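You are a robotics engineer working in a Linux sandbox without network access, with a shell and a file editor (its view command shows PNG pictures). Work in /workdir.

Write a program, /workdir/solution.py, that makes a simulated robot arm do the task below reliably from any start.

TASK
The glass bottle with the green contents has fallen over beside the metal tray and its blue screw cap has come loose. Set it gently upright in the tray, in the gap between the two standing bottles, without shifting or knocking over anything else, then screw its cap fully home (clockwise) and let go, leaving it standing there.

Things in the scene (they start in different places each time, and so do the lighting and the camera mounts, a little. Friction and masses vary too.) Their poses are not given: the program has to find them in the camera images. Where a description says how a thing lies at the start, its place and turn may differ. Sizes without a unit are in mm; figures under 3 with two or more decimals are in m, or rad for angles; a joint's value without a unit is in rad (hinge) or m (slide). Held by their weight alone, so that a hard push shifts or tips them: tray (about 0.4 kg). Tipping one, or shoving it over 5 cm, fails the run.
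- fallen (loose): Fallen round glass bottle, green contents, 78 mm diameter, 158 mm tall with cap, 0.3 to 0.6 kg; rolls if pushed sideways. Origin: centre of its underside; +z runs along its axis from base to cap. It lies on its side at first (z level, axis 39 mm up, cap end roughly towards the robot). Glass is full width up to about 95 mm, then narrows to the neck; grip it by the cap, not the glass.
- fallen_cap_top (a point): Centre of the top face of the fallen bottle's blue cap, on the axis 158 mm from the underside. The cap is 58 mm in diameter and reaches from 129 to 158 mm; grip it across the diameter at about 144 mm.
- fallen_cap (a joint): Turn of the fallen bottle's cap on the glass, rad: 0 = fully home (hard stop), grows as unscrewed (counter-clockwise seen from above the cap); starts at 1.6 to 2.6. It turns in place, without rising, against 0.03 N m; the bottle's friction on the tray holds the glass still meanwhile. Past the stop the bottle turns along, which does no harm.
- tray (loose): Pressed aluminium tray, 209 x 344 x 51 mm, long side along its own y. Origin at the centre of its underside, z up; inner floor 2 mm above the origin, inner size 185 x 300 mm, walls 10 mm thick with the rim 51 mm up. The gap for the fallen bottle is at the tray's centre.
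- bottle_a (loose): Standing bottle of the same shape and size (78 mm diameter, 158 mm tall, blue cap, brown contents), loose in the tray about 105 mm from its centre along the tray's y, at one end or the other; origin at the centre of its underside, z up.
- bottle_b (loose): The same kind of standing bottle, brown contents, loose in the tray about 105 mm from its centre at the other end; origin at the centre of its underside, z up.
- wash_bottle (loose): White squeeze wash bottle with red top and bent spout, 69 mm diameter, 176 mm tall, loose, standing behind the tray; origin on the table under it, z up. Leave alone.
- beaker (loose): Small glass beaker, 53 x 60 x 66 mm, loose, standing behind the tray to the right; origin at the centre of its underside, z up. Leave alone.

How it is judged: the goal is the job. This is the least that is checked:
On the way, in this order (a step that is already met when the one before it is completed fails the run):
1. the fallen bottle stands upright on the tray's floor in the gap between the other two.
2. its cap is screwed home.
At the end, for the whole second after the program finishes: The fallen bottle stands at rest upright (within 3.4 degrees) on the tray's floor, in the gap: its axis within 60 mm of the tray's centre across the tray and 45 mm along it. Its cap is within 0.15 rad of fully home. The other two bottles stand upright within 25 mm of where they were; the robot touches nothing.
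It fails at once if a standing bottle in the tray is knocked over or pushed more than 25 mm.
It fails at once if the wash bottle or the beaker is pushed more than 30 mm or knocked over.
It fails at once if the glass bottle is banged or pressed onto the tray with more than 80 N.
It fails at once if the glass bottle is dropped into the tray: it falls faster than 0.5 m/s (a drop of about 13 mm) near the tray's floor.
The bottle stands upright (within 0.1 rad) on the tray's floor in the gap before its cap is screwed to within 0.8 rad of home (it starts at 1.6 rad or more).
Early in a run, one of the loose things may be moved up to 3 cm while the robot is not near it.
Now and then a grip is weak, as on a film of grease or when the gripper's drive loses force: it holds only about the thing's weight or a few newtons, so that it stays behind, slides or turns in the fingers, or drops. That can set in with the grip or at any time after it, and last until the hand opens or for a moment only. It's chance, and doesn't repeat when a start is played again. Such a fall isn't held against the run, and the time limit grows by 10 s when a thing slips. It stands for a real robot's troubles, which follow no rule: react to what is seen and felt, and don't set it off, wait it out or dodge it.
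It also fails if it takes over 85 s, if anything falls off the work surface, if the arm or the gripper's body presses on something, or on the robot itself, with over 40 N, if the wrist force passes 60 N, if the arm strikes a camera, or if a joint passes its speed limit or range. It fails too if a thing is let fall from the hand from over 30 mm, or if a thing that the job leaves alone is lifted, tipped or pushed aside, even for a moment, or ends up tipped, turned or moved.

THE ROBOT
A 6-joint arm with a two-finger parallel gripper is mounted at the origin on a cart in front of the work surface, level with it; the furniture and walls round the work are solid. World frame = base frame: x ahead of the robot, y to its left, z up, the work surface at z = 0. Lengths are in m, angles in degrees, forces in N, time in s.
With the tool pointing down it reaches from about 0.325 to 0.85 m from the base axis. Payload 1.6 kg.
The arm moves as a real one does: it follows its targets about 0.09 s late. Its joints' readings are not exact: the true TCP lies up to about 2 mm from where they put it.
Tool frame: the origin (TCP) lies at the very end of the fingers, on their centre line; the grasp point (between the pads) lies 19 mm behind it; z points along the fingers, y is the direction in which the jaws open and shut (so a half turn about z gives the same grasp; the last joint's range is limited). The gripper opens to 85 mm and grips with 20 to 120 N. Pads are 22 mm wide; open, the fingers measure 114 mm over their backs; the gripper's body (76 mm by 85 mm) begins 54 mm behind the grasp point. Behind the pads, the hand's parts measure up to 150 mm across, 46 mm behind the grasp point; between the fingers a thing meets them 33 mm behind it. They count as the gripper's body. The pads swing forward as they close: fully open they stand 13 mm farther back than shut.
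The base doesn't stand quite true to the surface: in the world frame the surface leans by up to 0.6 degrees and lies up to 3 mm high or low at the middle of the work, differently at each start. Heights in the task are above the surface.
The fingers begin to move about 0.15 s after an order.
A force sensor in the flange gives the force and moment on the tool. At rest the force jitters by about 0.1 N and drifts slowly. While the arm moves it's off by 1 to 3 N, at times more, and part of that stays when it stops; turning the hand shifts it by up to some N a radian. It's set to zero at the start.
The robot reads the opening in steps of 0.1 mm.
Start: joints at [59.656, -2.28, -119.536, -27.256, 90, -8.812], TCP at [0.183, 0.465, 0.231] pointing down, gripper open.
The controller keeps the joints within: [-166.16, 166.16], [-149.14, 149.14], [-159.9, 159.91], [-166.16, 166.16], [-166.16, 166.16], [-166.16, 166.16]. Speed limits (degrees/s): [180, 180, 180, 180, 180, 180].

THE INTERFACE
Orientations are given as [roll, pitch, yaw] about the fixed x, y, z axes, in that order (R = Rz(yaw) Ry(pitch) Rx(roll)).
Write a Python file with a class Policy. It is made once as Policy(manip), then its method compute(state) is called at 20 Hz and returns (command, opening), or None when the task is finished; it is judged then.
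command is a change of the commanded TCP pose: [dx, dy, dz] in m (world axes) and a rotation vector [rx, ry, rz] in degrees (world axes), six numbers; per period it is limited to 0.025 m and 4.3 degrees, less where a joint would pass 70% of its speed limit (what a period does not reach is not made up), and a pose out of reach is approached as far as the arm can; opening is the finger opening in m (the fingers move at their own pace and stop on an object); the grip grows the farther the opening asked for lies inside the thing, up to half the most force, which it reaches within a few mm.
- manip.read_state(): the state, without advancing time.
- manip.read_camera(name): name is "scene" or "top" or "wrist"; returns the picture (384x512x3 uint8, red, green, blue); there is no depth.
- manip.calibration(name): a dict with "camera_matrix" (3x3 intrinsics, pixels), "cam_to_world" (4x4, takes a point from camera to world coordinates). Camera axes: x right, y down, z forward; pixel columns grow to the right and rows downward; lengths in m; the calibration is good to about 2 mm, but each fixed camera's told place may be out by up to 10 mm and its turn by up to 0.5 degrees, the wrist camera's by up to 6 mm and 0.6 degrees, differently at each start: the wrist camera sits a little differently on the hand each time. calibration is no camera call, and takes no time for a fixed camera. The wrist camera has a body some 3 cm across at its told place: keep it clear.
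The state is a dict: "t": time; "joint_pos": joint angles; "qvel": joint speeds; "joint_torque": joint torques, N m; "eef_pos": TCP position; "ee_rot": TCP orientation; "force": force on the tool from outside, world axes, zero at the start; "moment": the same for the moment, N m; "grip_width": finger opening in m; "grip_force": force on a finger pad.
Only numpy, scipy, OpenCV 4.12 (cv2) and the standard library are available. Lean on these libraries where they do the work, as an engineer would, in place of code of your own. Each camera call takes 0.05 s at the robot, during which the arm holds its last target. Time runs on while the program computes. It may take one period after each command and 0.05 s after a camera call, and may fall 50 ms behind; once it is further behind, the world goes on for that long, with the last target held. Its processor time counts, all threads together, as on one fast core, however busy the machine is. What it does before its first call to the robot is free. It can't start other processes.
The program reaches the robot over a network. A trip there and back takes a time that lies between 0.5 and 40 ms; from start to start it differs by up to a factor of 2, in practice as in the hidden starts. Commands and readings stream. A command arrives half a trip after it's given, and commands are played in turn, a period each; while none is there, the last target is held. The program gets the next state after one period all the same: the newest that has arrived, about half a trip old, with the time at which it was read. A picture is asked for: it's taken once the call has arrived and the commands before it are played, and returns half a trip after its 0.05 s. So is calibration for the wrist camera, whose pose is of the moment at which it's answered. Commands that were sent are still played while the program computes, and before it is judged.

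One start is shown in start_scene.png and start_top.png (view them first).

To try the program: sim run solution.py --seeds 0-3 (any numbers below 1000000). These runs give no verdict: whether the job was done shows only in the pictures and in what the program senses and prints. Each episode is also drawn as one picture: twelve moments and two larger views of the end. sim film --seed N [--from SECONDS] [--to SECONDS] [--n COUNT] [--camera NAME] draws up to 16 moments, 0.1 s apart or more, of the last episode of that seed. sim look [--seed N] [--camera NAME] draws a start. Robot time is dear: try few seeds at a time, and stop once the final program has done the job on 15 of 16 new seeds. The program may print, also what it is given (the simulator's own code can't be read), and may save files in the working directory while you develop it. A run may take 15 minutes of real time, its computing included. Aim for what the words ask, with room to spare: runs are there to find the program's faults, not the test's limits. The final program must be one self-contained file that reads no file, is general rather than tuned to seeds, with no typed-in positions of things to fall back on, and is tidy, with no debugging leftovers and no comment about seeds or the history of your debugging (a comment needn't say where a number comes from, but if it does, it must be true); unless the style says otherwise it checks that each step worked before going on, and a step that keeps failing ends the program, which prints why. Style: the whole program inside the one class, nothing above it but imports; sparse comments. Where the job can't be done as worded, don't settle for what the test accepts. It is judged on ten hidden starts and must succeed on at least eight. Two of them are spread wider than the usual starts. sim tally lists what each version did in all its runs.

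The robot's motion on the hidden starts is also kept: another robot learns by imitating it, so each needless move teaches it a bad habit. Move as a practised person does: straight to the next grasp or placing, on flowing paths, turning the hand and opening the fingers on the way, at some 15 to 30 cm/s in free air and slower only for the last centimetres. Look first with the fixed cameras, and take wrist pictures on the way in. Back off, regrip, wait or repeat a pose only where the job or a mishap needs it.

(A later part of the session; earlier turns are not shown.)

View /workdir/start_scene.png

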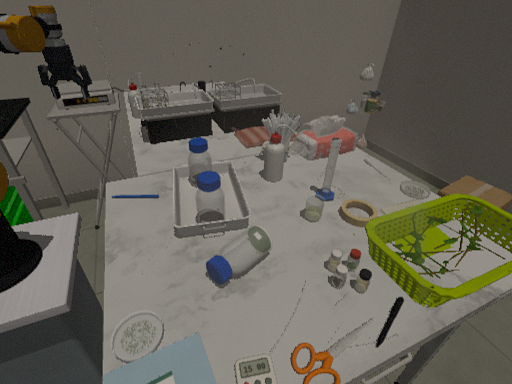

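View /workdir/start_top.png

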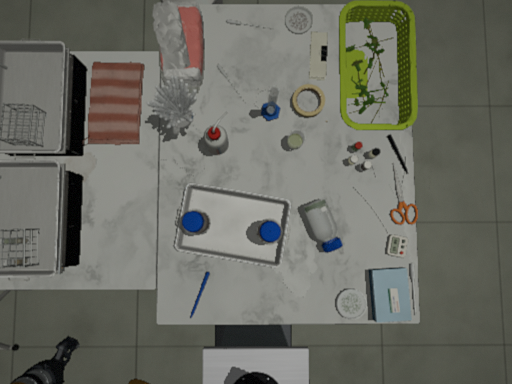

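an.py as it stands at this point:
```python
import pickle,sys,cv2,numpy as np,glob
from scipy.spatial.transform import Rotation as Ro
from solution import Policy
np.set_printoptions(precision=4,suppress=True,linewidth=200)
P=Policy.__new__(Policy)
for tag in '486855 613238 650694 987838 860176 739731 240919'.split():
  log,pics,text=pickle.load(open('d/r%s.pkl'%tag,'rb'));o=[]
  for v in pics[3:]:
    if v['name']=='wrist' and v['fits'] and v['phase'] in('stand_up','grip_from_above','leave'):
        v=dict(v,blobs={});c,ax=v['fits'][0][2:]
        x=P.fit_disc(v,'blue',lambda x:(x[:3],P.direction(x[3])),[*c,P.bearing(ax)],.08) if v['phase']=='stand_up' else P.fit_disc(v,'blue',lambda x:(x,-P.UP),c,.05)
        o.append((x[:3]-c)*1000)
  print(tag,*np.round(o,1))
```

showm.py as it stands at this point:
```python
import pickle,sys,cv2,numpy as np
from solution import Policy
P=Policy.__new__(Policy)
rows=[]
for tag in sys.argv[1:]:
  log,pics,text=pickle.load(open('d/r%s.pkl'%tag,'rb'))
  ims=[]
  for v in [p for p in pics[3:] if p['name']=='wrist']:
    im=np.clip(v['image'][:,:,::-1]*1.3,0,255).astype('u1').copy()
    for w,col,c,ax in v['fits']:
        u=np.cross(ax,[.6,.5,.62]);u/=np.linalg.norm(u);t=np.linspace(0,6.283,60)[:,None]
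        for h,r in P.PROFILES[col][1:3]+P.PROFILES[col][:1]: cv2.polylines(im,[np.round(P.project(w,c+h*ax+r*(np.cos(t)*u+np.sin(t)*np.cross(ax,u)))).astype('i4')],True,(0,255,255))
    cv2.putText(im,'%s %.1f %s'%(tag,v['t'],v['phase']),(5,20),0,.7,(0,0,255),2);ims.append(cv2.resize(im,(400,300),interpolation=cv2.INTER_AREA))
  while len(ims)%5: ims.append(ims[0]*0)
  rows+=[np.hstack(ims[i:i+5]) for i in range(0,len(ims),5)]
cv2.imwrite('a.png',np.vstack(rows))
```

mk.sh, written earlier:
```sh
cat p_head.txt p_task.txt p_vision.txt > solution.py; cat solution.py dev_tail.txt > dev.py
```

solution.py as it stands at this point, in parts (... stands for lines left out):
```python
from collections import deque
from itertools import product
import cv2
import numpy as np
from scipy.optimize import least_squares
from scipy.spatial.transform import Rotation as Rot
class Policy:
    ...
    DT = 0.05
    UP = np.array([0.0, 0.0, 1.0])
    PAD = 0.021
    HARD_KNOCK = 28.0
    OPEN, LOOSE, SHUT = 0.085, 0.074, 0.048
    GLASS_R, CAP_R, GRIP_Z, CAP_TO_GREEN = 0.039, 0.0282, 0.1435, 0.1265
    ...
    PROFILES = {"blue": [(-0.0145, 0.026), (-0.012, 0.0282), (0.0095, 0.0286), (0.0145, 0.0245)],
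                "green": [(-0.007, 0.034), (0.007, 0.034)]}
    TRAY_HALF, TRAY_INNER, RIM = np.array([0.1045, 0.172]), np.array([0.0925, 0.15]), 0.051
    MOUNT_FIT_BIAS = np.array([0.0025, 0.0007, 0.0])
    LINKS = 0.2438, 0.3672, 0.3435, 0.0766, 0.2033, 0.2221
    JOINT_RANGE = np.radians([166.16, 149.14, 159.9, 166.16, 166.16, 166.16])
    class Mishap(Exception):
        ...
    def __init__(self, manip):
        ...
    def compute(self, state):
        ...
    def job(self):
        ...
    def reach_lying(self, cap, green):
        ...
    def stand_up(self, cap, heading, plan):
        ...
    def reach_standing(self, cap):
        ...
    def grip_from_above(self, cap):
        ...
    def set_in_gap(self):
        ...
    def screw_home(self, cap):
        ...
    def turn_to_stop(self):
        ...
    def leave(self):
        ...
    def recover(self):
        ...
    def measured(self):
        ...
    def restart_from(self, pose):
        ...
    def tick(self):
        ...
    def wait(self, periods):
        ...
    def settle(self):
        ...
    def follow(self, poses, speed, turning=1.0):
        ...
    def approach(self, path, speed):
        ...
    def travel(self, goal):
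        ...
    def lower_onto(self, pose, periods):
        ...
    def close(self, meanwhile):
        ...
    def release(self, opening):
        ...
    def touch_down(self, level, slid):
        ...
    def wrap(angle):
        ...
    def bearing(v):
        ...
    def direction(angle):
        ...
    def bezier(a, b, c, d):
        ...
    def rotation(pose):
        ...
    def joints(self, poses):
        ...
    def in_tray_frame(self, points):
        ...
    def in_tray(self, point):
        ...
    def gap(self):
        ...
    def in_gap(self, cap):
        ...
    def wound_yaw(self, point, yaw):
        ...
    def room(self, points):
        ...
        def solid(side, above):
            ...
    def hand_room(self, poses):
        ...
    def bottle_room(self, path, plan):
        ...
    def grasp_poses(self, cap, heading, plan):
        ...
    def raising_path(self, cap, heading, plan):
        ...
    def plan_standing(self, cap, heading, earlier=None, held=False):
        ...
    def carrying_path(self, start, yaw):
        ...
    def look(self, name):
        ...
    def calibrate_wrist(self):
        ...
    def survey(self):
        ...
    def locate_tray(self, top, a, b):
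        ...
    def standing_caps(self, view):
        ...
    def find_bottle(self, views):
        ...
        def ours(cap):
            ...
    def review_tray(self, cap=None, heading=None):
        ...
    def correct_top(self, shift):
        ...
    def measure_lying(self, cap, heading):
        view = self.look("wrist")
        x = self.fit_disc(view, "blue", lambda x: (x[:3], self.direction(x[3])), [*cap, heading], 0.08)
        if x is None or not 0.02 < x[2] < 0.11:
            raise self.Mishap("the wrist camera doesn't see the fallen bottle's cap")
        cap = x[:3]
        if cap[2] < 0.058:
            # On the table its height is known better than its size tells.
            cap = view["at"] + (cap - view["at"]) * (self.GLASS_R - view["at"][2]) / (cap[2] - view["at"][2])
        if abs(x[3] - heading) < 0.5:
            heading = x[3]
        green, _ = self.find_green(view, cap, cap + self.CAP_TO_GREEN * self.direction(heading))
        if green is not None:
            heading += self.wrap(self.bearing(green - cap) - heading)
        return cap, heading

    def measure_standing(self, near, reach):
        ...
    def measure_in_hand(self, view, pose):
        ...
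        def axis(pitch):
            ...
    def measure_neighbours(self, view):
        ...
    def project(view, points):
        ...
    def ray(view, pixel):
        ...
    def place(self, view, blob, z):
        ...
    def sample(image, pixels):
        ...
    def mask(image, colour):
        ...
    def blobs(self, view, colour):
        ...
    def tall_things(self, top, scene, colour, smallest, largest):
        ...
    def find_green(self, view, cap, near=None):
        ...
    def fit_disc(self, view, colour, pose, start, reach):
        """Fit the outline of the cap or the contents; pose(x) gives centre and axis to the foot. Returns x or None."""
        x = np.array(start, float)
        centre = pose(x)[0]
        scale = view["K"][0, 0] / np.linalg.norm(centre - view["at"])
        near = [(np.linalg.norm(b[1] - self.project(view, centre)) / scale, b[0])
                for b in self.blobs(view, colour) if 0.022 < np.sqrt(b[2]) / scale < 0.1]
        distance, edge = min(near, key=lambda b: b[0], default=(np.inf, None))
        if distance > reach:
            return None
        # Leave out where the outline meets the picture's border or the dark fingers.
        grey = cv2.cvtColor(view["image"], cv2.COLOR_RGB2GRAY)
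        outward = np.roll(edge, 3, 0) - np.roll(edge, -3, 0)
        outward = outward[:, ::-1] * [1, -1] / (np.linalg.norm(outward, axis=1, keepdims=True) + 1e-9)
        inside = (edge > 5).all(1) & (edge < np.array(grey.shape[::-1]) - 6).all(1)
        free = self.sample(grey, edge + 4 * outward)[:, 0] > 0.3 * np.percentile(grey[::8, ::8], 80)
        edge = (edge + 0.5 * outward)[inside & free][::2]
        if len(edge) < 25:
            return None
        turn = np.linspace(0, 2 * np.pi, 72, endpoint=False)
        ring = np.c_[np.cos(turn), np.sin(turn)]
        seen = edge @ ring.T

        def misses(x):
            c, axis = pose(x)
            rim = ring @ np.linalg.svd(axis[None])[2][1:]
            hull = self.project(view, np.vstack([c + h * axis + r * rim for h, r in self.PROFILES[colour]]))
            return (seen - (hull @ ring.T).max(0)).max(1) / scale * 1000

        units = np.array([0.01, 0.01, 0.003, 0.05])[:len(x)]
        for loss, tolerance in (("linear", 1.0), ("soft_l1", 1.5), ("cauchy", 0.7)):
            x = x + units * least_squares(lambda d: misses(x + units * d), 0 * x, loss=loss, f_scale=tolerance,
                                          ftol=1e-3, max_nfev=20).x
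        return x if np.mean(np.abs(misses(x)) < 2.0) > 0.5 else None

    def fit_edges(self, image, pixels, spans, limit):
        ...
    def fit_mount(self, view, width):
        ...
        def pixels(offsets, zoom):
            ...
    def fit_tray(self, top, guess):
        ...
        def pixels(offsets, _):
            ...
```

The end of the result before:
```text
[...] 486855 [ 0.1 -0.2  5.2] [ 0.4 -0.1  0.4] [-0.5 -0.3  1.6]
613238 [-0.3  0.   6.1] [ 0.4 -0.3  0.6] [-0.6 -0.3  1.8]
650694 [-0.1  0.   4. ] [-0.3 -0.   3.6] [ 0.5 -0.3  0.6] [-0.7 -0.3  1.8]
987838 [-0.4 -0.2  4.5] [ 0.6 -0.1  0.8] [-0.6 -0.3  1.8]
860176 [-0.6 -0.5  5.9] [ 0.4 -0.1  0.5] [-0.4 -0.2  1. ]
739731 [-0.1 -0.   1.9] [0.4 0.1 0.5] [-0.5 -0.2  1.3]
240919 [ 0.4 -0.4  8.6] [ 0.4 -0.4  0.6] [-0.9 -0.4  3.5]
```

```bash
cd /workdir; sed -i 's/edge = (edge + 0.5 \* outward)\[inside/edge = (edge - 0.3 * outward)[inside/; s/if cap\[2\] < 0.058:/if cap[2] < 0.061:/' solution.py; python3 an.py; sh mk.sh; sim run dev.py --seeds 15,20,23,33 | grep -v drawn | tee o.txt; python3 showm.py $(grep tag o.txt | awk '{print $2}')
```

View /workdir/a.png

```text
486855 [0.  0.  0.1] [-0.3  0.1 -0.4] [ 0.3  0.3 -1. ]
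613238 [-0.   0.1 -0.1] [-0.2  0.1 -0.3] [ 0.3  0.1 -0.8]
650694 [ 0.2 -0.  -1.6] [ 0.2  0.4 -1.7] [-0.2  0.  -0.2] [ 0.3 -0.1 -0.8]
987838 [ 0.  -0.  -0.8] [-0.2 -0.1 -0.1] [ 0.3  0.3 -0.7]
860176 [ 0.4 -0.  -2.4] [-0.3  0.1 -0.3] [ 0.5  0.1 -1.5]
739731 [ 0.1  0.2 -3.5] [-0.3 -0.  -0.3] [ 0.5  0.2 -1.2]
240919 [ 0.8 -0.4  3.4] [-0.2  0.2 -0.3] [ 0.1 -0.3  0.9]
seed 15: ran (22.82 s, 0.07 s of it while the program computed)
  peaks (forces smoothed over 0.04 s; joint_speed as a share of its limit): {'wrist_N': 15.11, 'joint_speed': 0.52}
  printed:
    Done: the bottle stands in the gap with its cap home.
    tag 650694
    3.36   measure_lying (array([ 0.4805, -0.1745,  0.039 ]), np.float64(-0.42291327553351593)) err [0. 0.] cpu 0.010
    4.49   measure_lying (array([ 0.5011, -0.1586,  0.039 ]), np.float64(-0.44309097419501414)) err [-0.0043 -0.0056] cpu 0.011
    5.29   measure_lying (array([ 0.5017, -0.1581,  0.039 ]), np.float64(-0.4229525220793119)) err [-0.0043 -0.0056] cpu 0.016
    8.97   measure_in_hand (np.float64(-1.117010721276371), np.float64(0.0)) err [-0.0038 -0.0071] cpu 0.005
    15.22   measure_in_hand (np.float64(0.0), np.float64(0.0)) err [-0.002  -0.0059] cpu 0.008
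seed 20: ran (22.94 s, 0.06 s of it while the program computed)
  peaks (forces smoothed over 0.04 s; joint_speed as a share of its limit): {'wrist_N': 9.81, 'joint_speed': 0.4}
  printed:
    Done: the bottle stands in the gap with its cap home.
    tag 514013
    4.08   measure_lying (array([ 0.4534, -0.3272,  0.039 ]), np.float64(0.4431670849611576)) err [0. 0.] cpu 0.011
    5.19   measure_lying (array([ 0.4537, -0.3269,  0.039 ]), np.float64(0.4430791401461746)) err [-0.0026  0.0143] cpu 0.009
    8.61   measure_in_hand (np.float64(-0.9773843811168245), np.float64(0.0)) err [-0.0024  0.0148] cpu 0.006
    14.36   measure_in_hand (np.float64(0.0), np.float64(0.0)) err [-0.0012  0.0084] cpu 0.012
seed 23: ran (22.63 s, 0.07 s of it while the program computed)
  peaks (forces smoothed over 0.04 s; joint_speed as a share of its limit): {'wrist_N': 11.49, 'joint_speed': 0.45}
  printed:
    Done: the bottle stands in the gap with its cap home.
    tag 468559
    3.87   measure_lying (array([ 0.5243, -0.2349,  0.039 ]), np.float64(0.43713400106064343)) err [0. 0.] cpu 0.017
    5.00   measure_lying (array([ 0.5251, -0.2351,  0.039 ]), np.float64(0.4386625024369863)) err [-0.0037  0.0069] cpu 0.012
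    8.44   measure_in_hand (np.float64(-0.9773843811168245), np.float64(0.0)) err [-0.0024  0.0071] cpu 0.009
    14.12   measure_in_hand (np.float64(0.0), np.float64(0.0)) err [-0.0026  0.0044] cpu 0.008
seed 33: ran (22.09 s, 0.07 s of it while the program computed)
  peaks (forces smoothed over 0.04 s; joint_speed as a share of its limit): {'wrist_N': 18.3, 'joint_speed': 0.5}
  printed:
    Done: the bottle stands in the gap with its cap home.
    tag 823609
    3.91   measure_lying (array([ 0.527 , -0.2561,  0.039 ]), np.float64(0.14205980885291453)) err [0. 0.] cpu 0.012
    5.01   measure_lying (array([ 0.5271, -0.2555,  0.039 ]), np.float64(0.14249644200326123)) err [-0.0004 -0.003 ] cpu 0.008
    8.41   measure_in_hand (np.float64(-0.9773843811168245), 0.0) err [-0.0019 -0.0007] cpu 0.009
    14.53   measure_in_hand (np.float64(0.0), 0.0) err [-0.0012  0.0003] cpu 0.012
4 run
```

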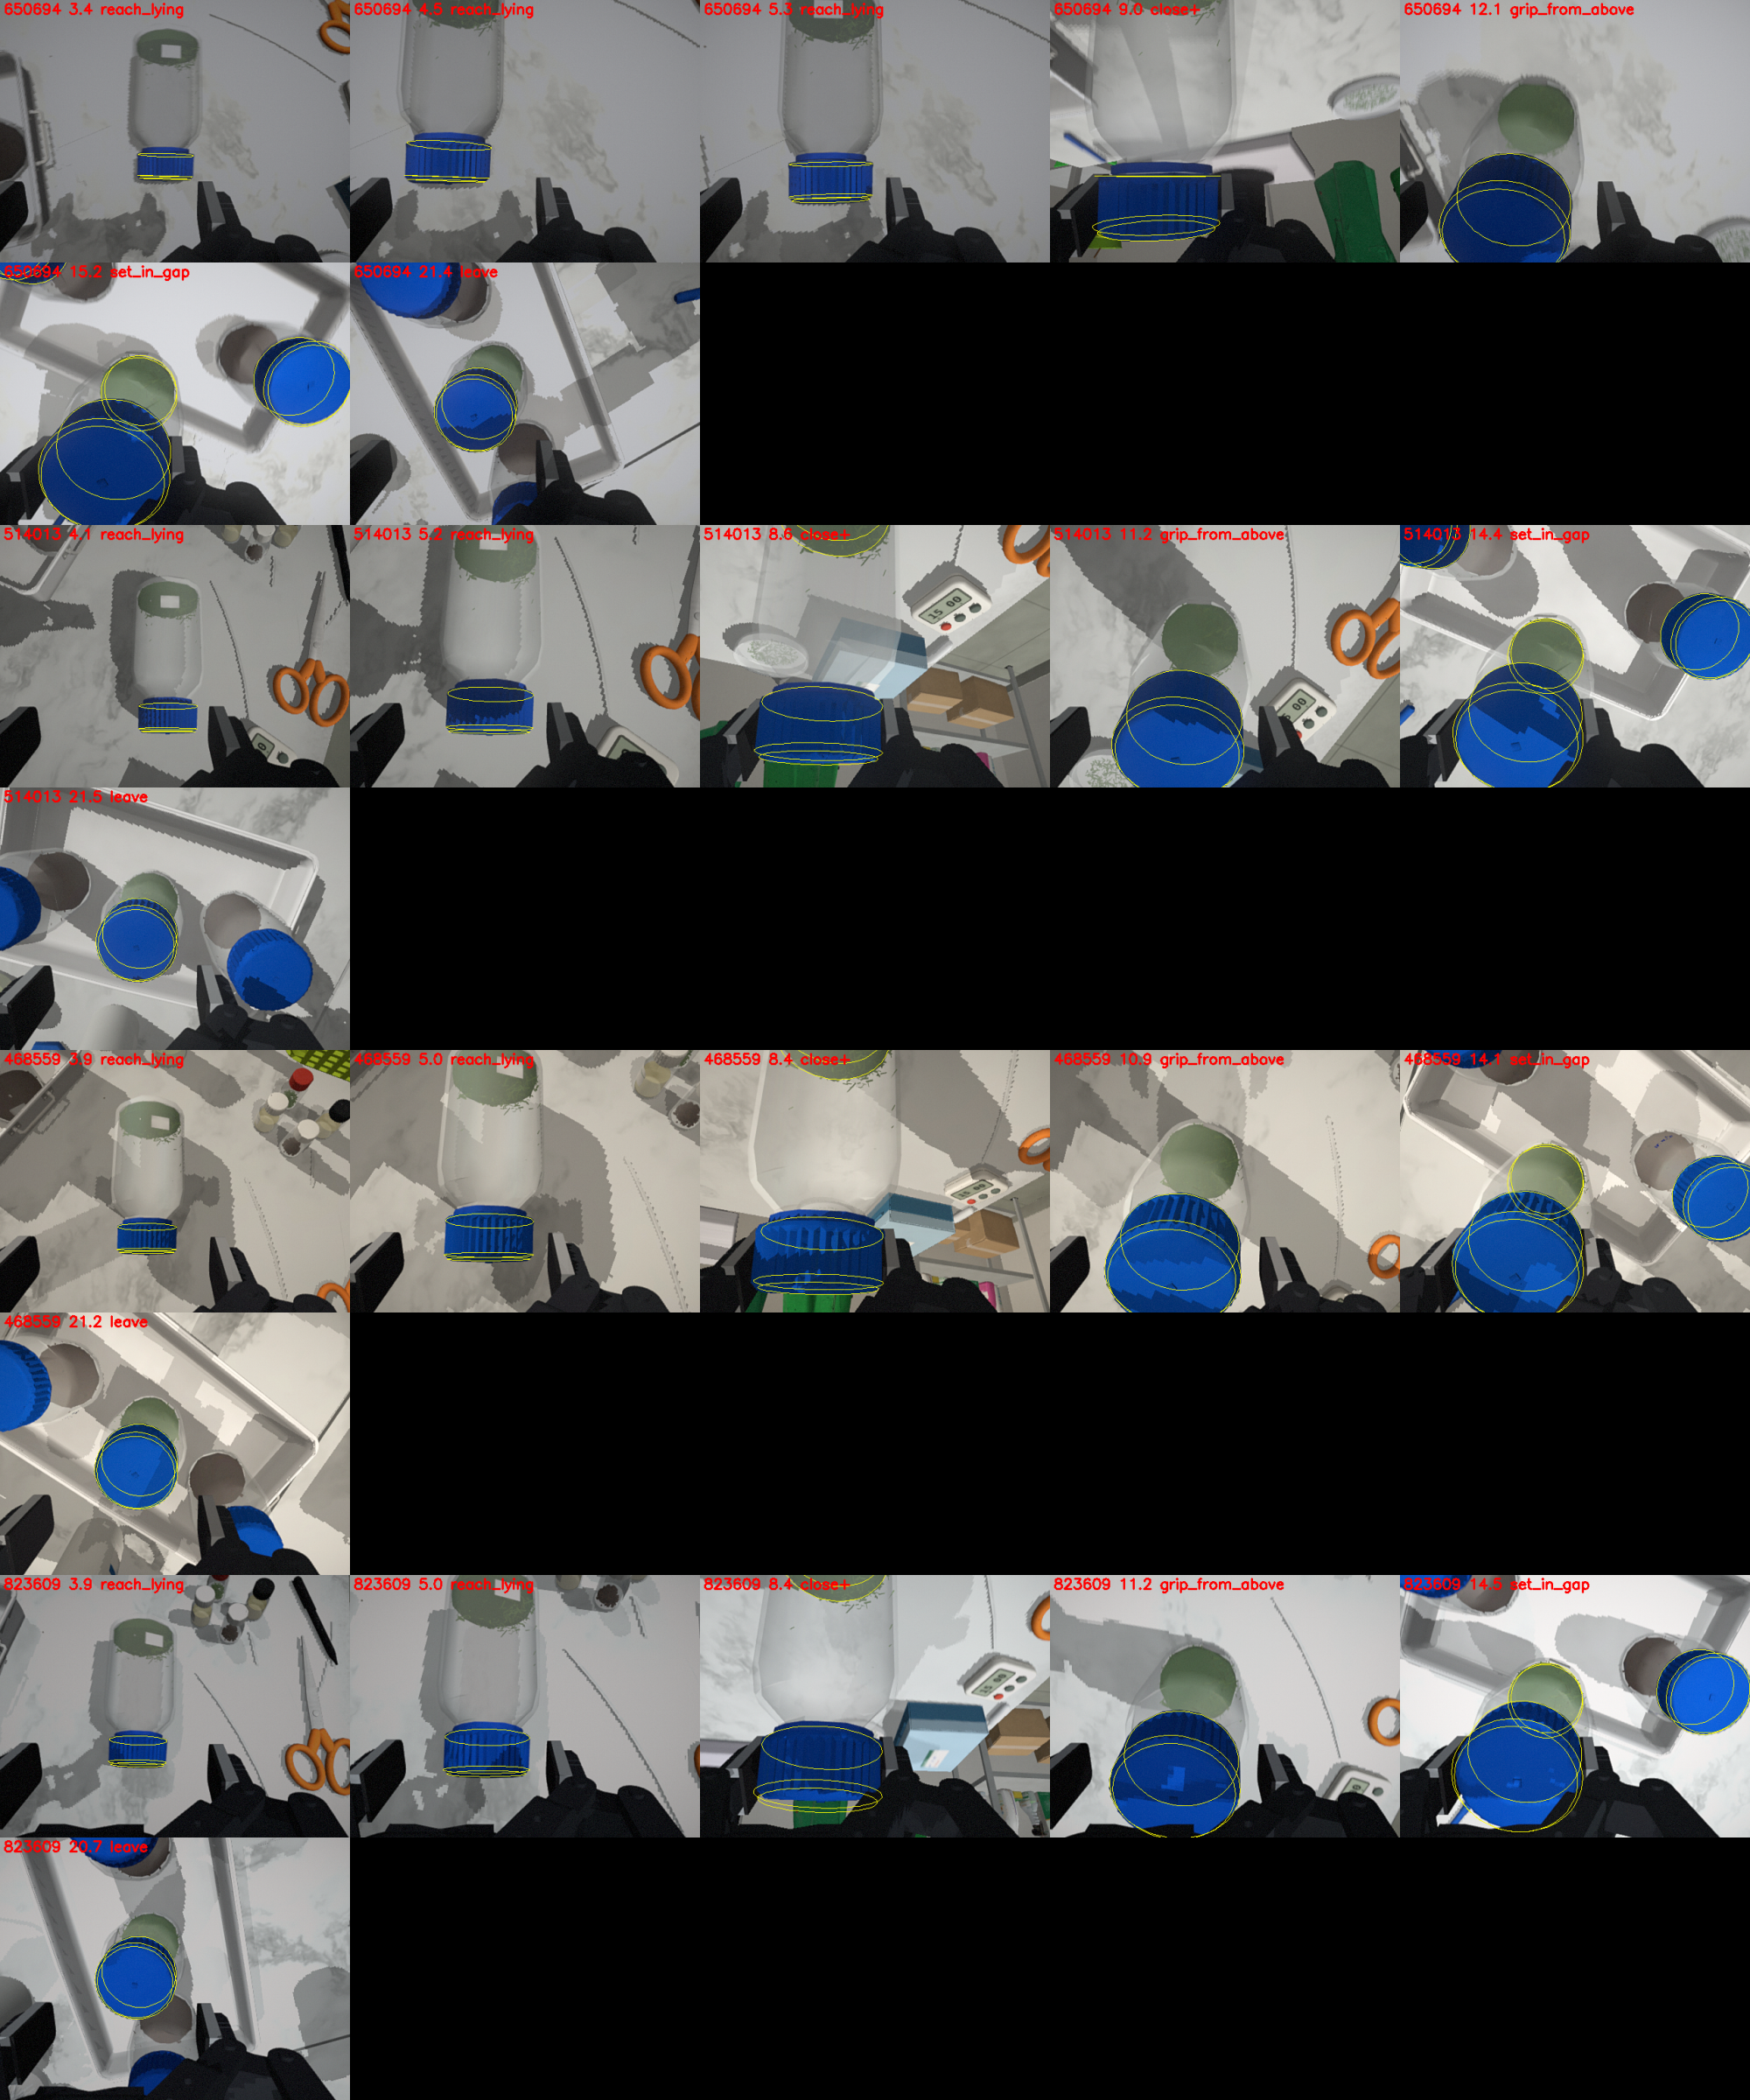

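```bash
cd /workdir; cat > inj_tail.txt <<'E'

Dev = Policy
PLAN={'650694':(1,.8,'drop',0),'514013':(1,1.4,'drop',0),'468559':(2,1.0,'drop',0),'823609':(2,'rim','drop',0),
      '486855':(1,.9,'light',.35),'613238':(2,'screw','light',9),'860176':(2,.9,'light2',.1),'739731':(2,'in','drop',0)}
class Policy(Dev):
    n=0;t0=None;t1=None;was=False;over=False
    def compute(s,st):
        pl=PLAN.get(s.tag)
        act=pl and s.t1 is not None and not s.over
        if act and pl[2]=='drop':
            st=dict(st,grip_width=0.048 if st['t']>s.t1+.35 else 0.0565)
        r=super().compute(st)
        if r is None or not pl: return r
        if s.holding and not s.was: s.n+=1;s.t0=st['t']
        s.was=s.holding
        if s.t1 is None and s.holding and s.n==pl[0]:
            x=s.in_tray_frame(s.measured()[:3])
            if (st['t']>s.t0+pl[1] if not isinstance(pl[1],str) else s.phase=='turn_to_stop' if pl[1]=='screw' else abs(x[1])<.09 and x[0]>(-.135 if pl[1]=='rim' else -.05)):
                s.t1=st['t'];s.w=st['grip_width'];s.say('INJ',pl,s.measured())
        if act:
            if not s.holding or (pl[2]!='drop' and st['t']>s.t1+pl[3]): s.over=True
            else: r=(r[0],.066 if pl[2]=='drop' else s.w+(.0002 if pl[2]=='light' else .0012))
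        return r
E
cat dev.py inj_tail.txt > inj.py; sim run inj.py --seeds 15,20,23,33,13,14,17,18 | tee o.txt
```

```text
seed 15: ran (30.17 s, 0.06 s of it while the program computed)
  peaks (forces smoothed over 0.04 s; joint_speed as a share of its limit): {'wrist_N': 14.05, 'joint_speed': 0.52}
  printed:
    8.0 s: the cap slipped out of the fingers
    Done: the bottle stands in the gap with its cap home.
    tag 650694
    3.35   measure_lying (array([ 0.4806, -0.1744,  0.039 ]), np.float64(-0.422420368127927)) err [0. 0.] cpu 0.016
    4.48   measure_lying (array([ 0.5007, -0.1594,  0.039 ]), np.float64(-0.44012254839825155)) err [-0.0037 -0.0049] cpu 0.015
    5.28   measure_lying (array([ 0.5015, -0.1587,  0.039 ]), np.float64(-0.42348463328239705)) err [-0.0037 -0.0049] cpu 0.018
    7.62 INJ (1, 0.8, 'drop', 0) [ 0.5033 -0.1578  0.0863 -0.4396  0.1812]
    7.97 recover [ 0.5114 -0.1634  0.1234 -0.4401 -0.1316]
    11.51   measure_lying (array([ 0.4699, -0.1413,  0.039 ]), np.float64(-0.4337080399167473)) err [-0.004  -0.0071] cpu 0.015
    12.64   measure_lying (array([ 0.4714, -0.1422,  0.039 ]), np.float64(-0.43992956139798606)) err [-0.0038 -0.004 ] cpu 0.012
    16.38   measure_in_hand (np.float64(-1.117010721276371), np.float64(0.0)) err [-0.0023 -0.005 ] cpu 0.007
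    22.52   measure_in_hand (np.float64(0.0), np.float64(0.0)) err [-0.0021 -0.0058] cpu 0.008
seed 20: ran (24.86 s, 0.06 s of it while the program computed)
  peaks (forces smoothed over 0.04 s; joint_speed as a share of its limit): {'wrist_N': 10.92, 'joint_speed': 0.35}
  printed:
    8.5 s: the cap slipped out of the fingers
    Done: the bottle stands in the gap with its cap home.
    tag 514013
    4.08   measure_lying (array([ 0.4534, -0.3272,  0.039 ]), np.float64(0.4431670849611576)) err [0. 0.] cpu 0.017
    5.19   measure_lying (array([ 0.4537, -0.3269,  0.039 ]), np.float64(0.4430791401461746)) err [-0.0026  0.0143] cpu 0.014
    8.11 INJ (1, 1.4, 'drop', 0) [ 0.4717 -0.3145  0.1474  0.4455 -0.2861]
    8.51 recover [ 0.4829 -0.313   0.1601  0.4432 -0.7259]
    16.32   measure_in_hand (np.float64(0.0), np.float64(0.0)) err [-0.0011  0.0084] cpu 0.008
seed 23: ran (36.08 s, 0.11 s of it while the program computed)
  peaks (forces smoothed over 0.04 s; joint_speed as a share of its limit): {'wrist_N': 10.28, 'joint_speed': 0.53}
  printed:
    13.2 s: the cap slipped out of the fingers
    Done: the bottle stands in the gap with its cap home.
    tag 468559
    3.84   measure_lying (array([ 0.5245, -0.2354,  0.039 ]), np.float64(0.43806090963761174)) err [0. 0.] cpu 0.019
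    4.97   measure_lying (array([ 0.5252, -0.2352,  0.039 ]), np.float64(0.43838915511746307)) err [-0.0028  0.0064] cpu 0.017
    8.42   measure_in_hand (np.float64(-0.9773843811168245), np.float64(0.0)) err [-0.0035  0.0076] cpu 0.009
    12.80 INJ (2, 1.0, 'drop', 0) [ 0.4977 -0.1358  0.2235  0.4386  0.0029]
    13.20 recover [ 0.4943 -0.0218  0.2219  0.4381  0.    ]
    16.87   measure_lying (array([ 0.3372, -0.1988,  0.039 ]), np.float64(0.8402939731825717)) err [-0.0035  0.0076] cpu 0.016
    18.00   measure_lying (array([ 0.3387, -0.1993,  0.039 ]), np.float64(0.7228148895178248)) err [-0.0165  0.017 ] cpu 0.014
    21.43   measure_in_hand (np.float64(-1.361356816555577), 0.0) err [-0.0137  0.0155] cpu 0.008
    27.27   measure_in_hand (np.float64(0.0), np.float64(0.0)) err [-0.0026  0.0028] cpu 0.009
seed 33: ran (23.08 s, 0.11 s of it while the program computed)
  peaks (forces smoothed over 0.04 s; joint_speed as a share of its limit): {'wrist_N': 7.62, 'joint_speed': 0.5}
  printed:
    14.4 s: the cap slipped out of the fingers
    16.2 s: there is no clear way to grip the bottle and stand it up
    17.6 s: there is no clear way to grip the bottle and stand it up
    18.9 s: there is no clear way to grip the bottle and stand it up
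    20.3 s: there is no clear way to grip the bottle and stand it up
    21.6 s: there is no clear way to grip the bottle and stand it up
    Giving up: the step above keeps failing.
    tag 823609
    3.90   measure_lying (array([ 0.5271, -0.2562,  0.039 ]), np.float64(0.14231565182302253)) err [0. 0.] cpu 0.015
    5.00   measure_lying (array([ 0.5272, -0.2557,  0.039 ]), np.float64(0.14144621354566853)) err [-0.0012 -0.0023] cpu 0.015
    8.40   measure_in_hand (np.float64(-0.9773843811168245), 0.0) err [-0.0019 -0.0009] cpu 0.013
    14.03 INJ (2, 'rim', 'drop', 0) [0.481  0.0185 0.2196 0.2485 0.0026]
    14.43 recover [0.5396 0.089  0.2186 0.2826 0.    ]
    16.25 recover [0.5396 0.089  0.28   0.2826 0.17  ]
    17.60 recover [0.5396 0.089  0.28   0.2826 0.17  ]
    18.95 recover [0.5396 0.089  0.28   0.2826 0.17  ]
    20.30 recover [0.5396 0.089  0.28   0.2826 0.17  ]
seed 13: ran (21.87 s, 0.07 s of it while the program computed)
  peaks (forces smoothed over 0.04 s; joint_speed as a share of its limit): {'wrist_N': 23.13, 'joint_speed': 0.5}
  printed:
    Done: the bottle stands in the gap with its cap home.
    tag 486855
    3.48   measure_lying (array([ 0.465 , -0.1918,  0.039 ]), np.float64(0.03507631910812838)) err [0. 0.] cpu 0.013
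    4.53   measure_lying (array([ 0.4647, -0.1943,  0.039 ]), np.float64(0.03136136622619371)) err [-0.0101 -0.0018] cpu 0.015
    6.95 INJ (1, 0.9, 'light', 0.35) [ 0.4696 -0.1931  0.0989  0.0328  0.0806]
    8.10   measure_in_hand (np.float64(-1.117010721276371), np.float64(0.0)) err [-0.0102 -0.0062] cpu 0.004
    14.20   measure_in_hand (np.float64(0.0), 0.0) err [-0.0109 -0.0078] cpu 0.012
seed 14: ran (22.37 s, 0.06 s of it while the program computed)
  peaks (forces smoothed over 0.04 s; joint_speed as a share of its limit): {'wrist_N': 15.11, 'joint_speed': 0.51}
  printed:
    Done: the bottle stands in the gap with its cap home.
    tag 613238
    3.35   measure_lying (array([ 0.5662, -0.1438,  0.039 ]), np.float64(-0.3065729520124889)) err [0. 0.] cpu 0.014
    4.53   measure_lying (array([ 0.5663, -0.1443,  0.039 ]), np.float64(-0.3087409688180564)) err [-0.0029 -0.0087] cpu 0.015
    8.18   measure_in_hand (np.float64(-1.117010721276371), np.float64(0.0)) err [-0.0028 -0.0096] cpu 0.005
    14.06   measure_in_hand (np.float64(0.0), np.float64(0.0)) err [-0.     -0.0106] cpu 0.012
    16.56 INJ (2, 'screw', 'light', 9) [0.5654 0.1136 0.1471 0.3497 0.0079]
seed 17: ran (22.68 s, 0.09 s of it while the program computed)
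  peaks (forces smoothed over 0.04 s; joint_speed as a share of its limit): {'wrist_N': 17.39, 'joint_speed': 0.51}
  printed:
    Done: the bottle stands in the gap with its cap home.
    tag 860176
    3.88   measure_lying (array([ 0.5282, -0.2739,  0.039 ]), np.float64(0.07161302429681418)) err [0. 0.] cpu 0.014
    5.01   measure_lying (array([ 0.5286, -0.2745,  0.039 ]), np.float64(0.07427910439551852)) err [ 0.0065 -0.008 ] cpu 0.010
    8.45   measure_in_hand (np.float64(-0.9773843811168245), 0.0) err [ 0.0066 -0.0068] cpu 0.013
    13.18 INJ (2, 0.9, 'light2', 0.1) [ 0.4849 -0.2292  0.2186  0.1193  0.0027]
    14.82   measure_in_hand (np.float64(0.0), np.float64(0.0)) err [ 0.0058 -0.0083] cpu 0.012
seed 18: ran (26.22 s, 0.09 s of it while the program computed)
  peaks (forces smoothed over 0.04 s; joint_speed as a share of its limit): {'wrist_N': 11.65, 'joint_speed': 0.45}
  printed:
    15.5 s: the cap slipped out of the fingers
    Done: the bottle stands in the gap with its cap home.
    tag 739731
    4.08   measure_lying (array([ 0.5086, -0.2701,  0.039 ]), np.float64(0.37846576760521033)) err [0. 0.] cpu 0.019
    5.22   measure_lying (array([ 0.509 , -0.2699,  0.039 ]), np.float64(0.3811315394780979)) err [-0.0057 -0.0106] cpu 0.018
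    8.66   measure_in_hand (np.float64(-0.9773843811168245), 0.0) err [-0.0045 -0.0118] cpu 0.017
    14.79   measure_in_hand (np.float64(0.0), np.float64(0.0)) err [-0.006 -0.008] cpu 0.012
    15.14 INJ (2, 'in', 'drop', 0) [0.434  0.0217 0.2184 0.3802 0.0033]
    15.54 recover [0.4779 0.0159 0.1955 0.3785 0.    ]
seed 13 drawn, picture: /workdir/pics/film_82_13.png
seed 14 drawn, picture: /workdir/pics/film_82_14.png
seed 15 drawn, picture: /workdir/pics/film_82_15.png
seed 17 drawn, picture: /workdir/pics/film_82_17.png
seed 18 drawn, picture: /workdir/pics/film_82_18.png
seed 20 drawn, picture: /workdir/pics/film_82_20.png
seed 23 drawn, picture: /workdir/pics/film_82_23.png
seed 33 drawn, picture: /workdir/pics/film_82_33.png
8 run
```

View /workdir/pics/film_82_33.png

View /workdir/pics/film_82_23.png

```bash
cd /workdir; python3 - <<'E'
import pickle,numpy as np
for t in('486855','613238','860176'):
    log,pics,text=pickle.load(open('d/r%s.pkl'%t,'rb'))
    t0=float([l for l in text.split('\n') if 'INJ' in l][0].split()[0])
    print(t,[(l['grip_width'].__round__(4),round(l['grip_force'])) for l in log if t0<l['t']<t0+.8])
for t in('823609','739731'):
  text=pickle.load(open('d/r%s.pkl'%t,'rb'))[2]; print(text[text.index('INJ'):][:1200])
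E
```

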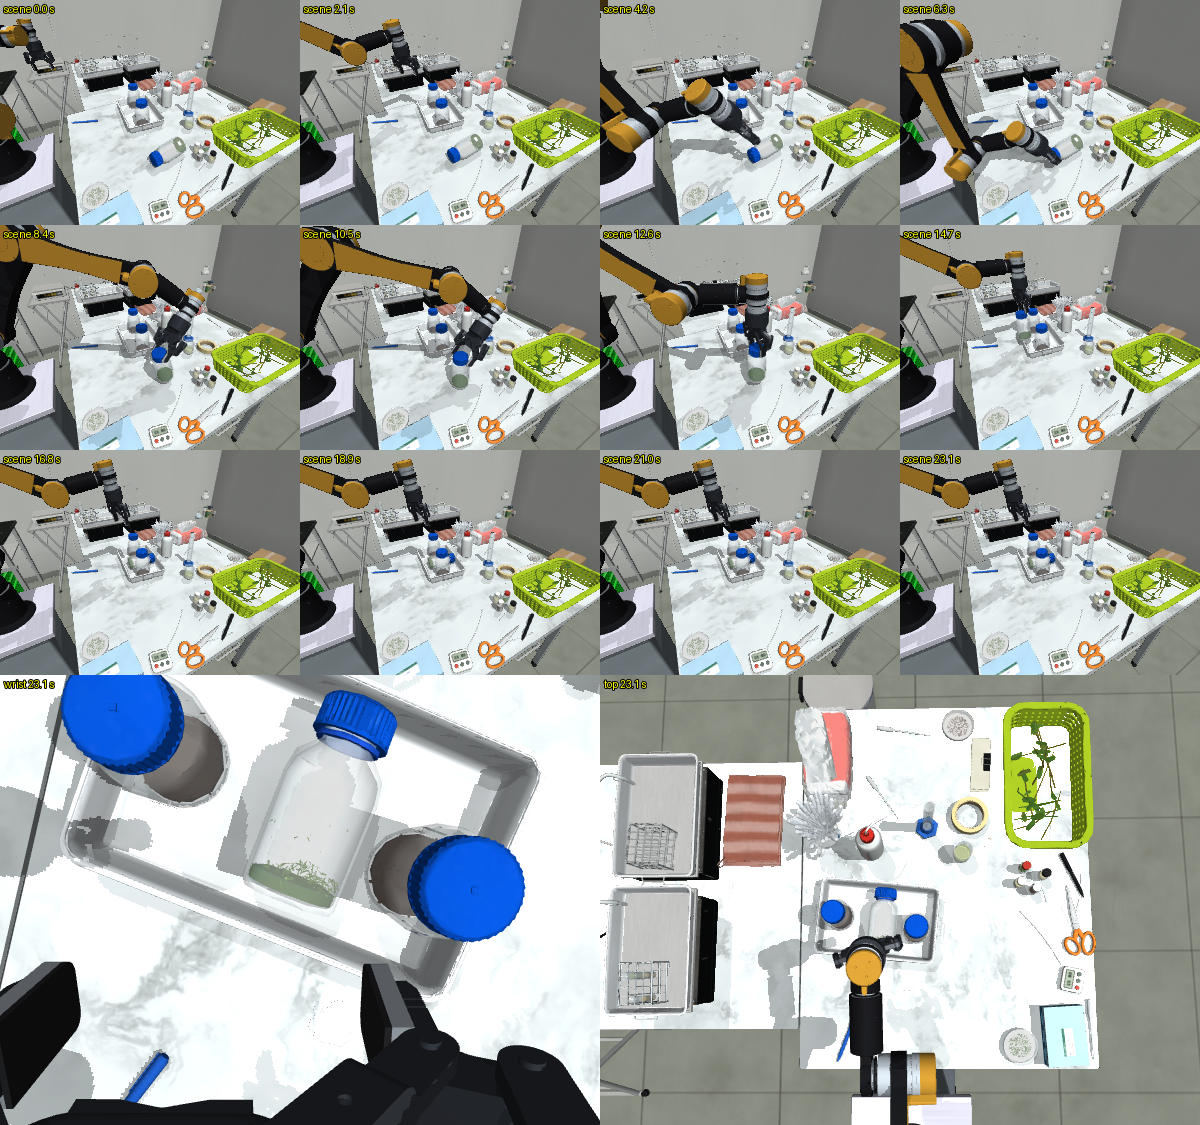

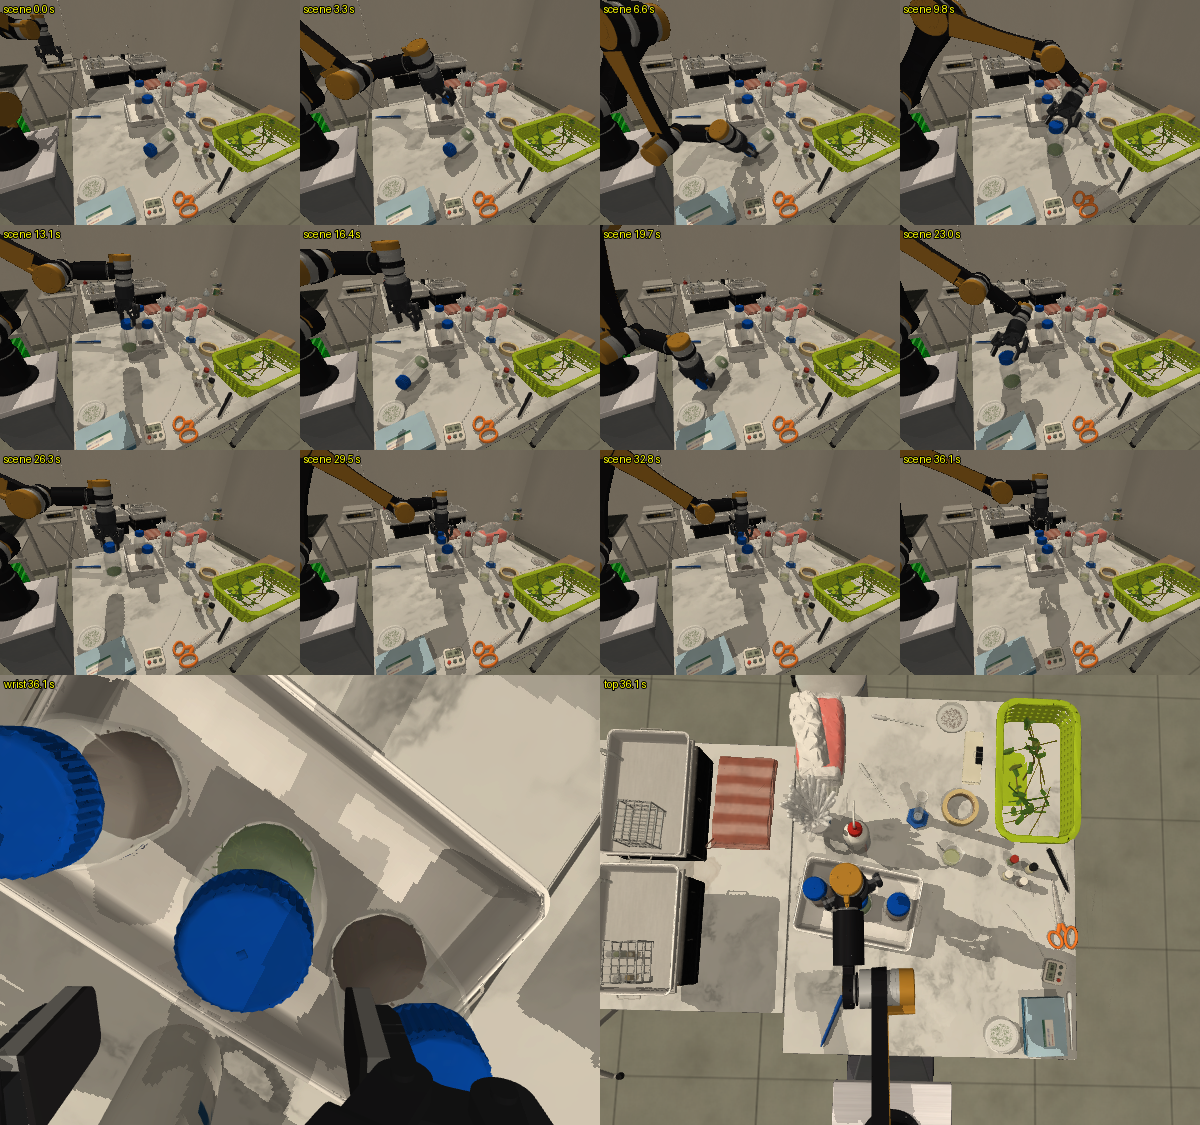

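```text
486855 [(0.0562, 64), (0.0562, 64), (0.0562, 64), (0.0562, 64), (0.0562, 64), (0.0564, 53), (0.0566, 48), (0.0566, 49), (0.0566, 49), (0.0566, 49), (0.0566, 49), (0.0562, 66), (0.0562, 65), (0.0562, 65), (0.0562, 65)]
613238 [(0.0564, 65), (0.0564, 65), (0.0564, 65), (0.0564, 65), (0.0564, 65), (0.0566, 54), (0.0569, 44), (0.0569, 43), (0.0569, 44), (0.0569, 44), (0.0569, 44), (0.0569, 44), (0.0569, 44), (0.0569, 44), (0.0569, 44), (0.0569, 44)]
860176 [(0.0564, 65), (0.0564, 65), (0.0564, 65), (0.0564, 65), (0.057, 33), (0.0577, 4), (0.0573, 19), (0.0564, 64), (0.0564, 64), (0.0564, 64), (0.0564, 64), (0.0564, 64), (0.0564, 64), (0.0564, 64), (0.0564, 64), (0.0564, 64)]
INJ (2, 'rim', 'drop', 0) [0.481  0.0185 0.2196 0.2485 0.0026]
14.43 recover [0.5396 0.089  0.2186 0.2826 0.    ]
14.88 release [0.5396 0.089  0.2186 0.2826 0.    ]
15.97   find_bottle (array([0.6866, 0.063 , 0.039 ]), array([0.5572, 0.0751, 0.039 ])) err [-0.0019 -0.0009] cpu 0.012
16.25   find_bottle (array([0.6868, 0.0631, 0.039 ]), array([0.5572, 0.075 , 0.039 ])) err [-0.0019 -0.0009] cpu 0.007
16.25 reach_lying [0.5396 0.089  0.28   0.2826 0.17  ]
16.25 recover [0.5396 0.089  0.28   0.2826 0.17  ]
16.77 release [0.5396 0.089  0.28   0.2826 0.17  ]
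17.32   find_bottle (array([0.6868, 0.0632, 0.039 ]), array([0.5572, 0.0752, 0.039 ])) err [-0.0019 -0.0009] cpu 0.003
17.60   find_bottle (array([0.6868, 0.0632, 0.039 ]), array([0.5572, 0.0754, 0.039 ])) err [-0.0019 -0.0009] cpu 0.004
17.60 reach_lying [0.5396 0.089  0.28   0.2826 0.17  ]
17.60 recover [0.5396 0.089  0.28   0.2826 0.17  ]
18.12 release [0.5396 0.089  0.28   0.2826 0.17  ]
18.68   find_bottle (array([0.6867, 0.0632, 0.039 ]), array([0.5571, 0.0755, 0.039 ])) err [-0.0019 -0.0009] cpu 0.003
18.95   find_bottle (array([0.6868, 0.0632, 0.039 ]), array([0.5573, 0.0741, 0.039 ])) err [-0.0019 -0.0009] cpu 0.003
18.95 r
INJ (2, 'in', 'drop', 0) [0.434  0.0217 0.2184 0.3802 0.0033]
15.39 touch_down [0.4836 0.0153 0.1935 0.3785 0.    ]
15.54 recover [0.4779 0.0159 0.1955 0.3785 0.    ]
15.99 release [0.4779 0.0159 0.1955 0.3785 0.    ]
17.29   find_bottle (array([0.4609, 0.0146, 0.1435]), None) err [-0.006 -0.008] cpu 0.005
17.58   find_bottle (array([0.461 , 0.0146, 0.1435]), None) err [-0.006 -0.008] cpu 0.004
17.58 reach_standing [0.4779 0.0159 0.28   0.3785 0.17  ]
18.27   measure_standing [0.4628 0.0144 0.1456] err [-0.006 -0.008] cpu 0.013
19.42 grip_from_above [0.4628 0.0144 0.1456 0.3785 0.    ]
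19.62   measure_standing [0.4639 0.0151 0.145 ] err [-0.006 -0.008] cpu 0.013
19.97 close [0.4639 0.0151 0.145  0.3785 0.    ]
20.12   review_tray None err [-0.006 -0.008] cpu 0.005
20.52 screw_home [0.4639 0.0151 0.145  0.3785 0.    ]
20.52 turn_to_stop [0.4639 0.0151 0.145  0.3785 0.    ]
23.47 release [ 0.4639  0.0151  0.142  -2.4965  0.    ]
23.82 leave [ 0.4639  0.0151  0.142  -2.4965  0.    ]
24.82   measure_standing [0.4647 0.0166 0.1456] err [-0.006 -0.008] cpu 0.011
```

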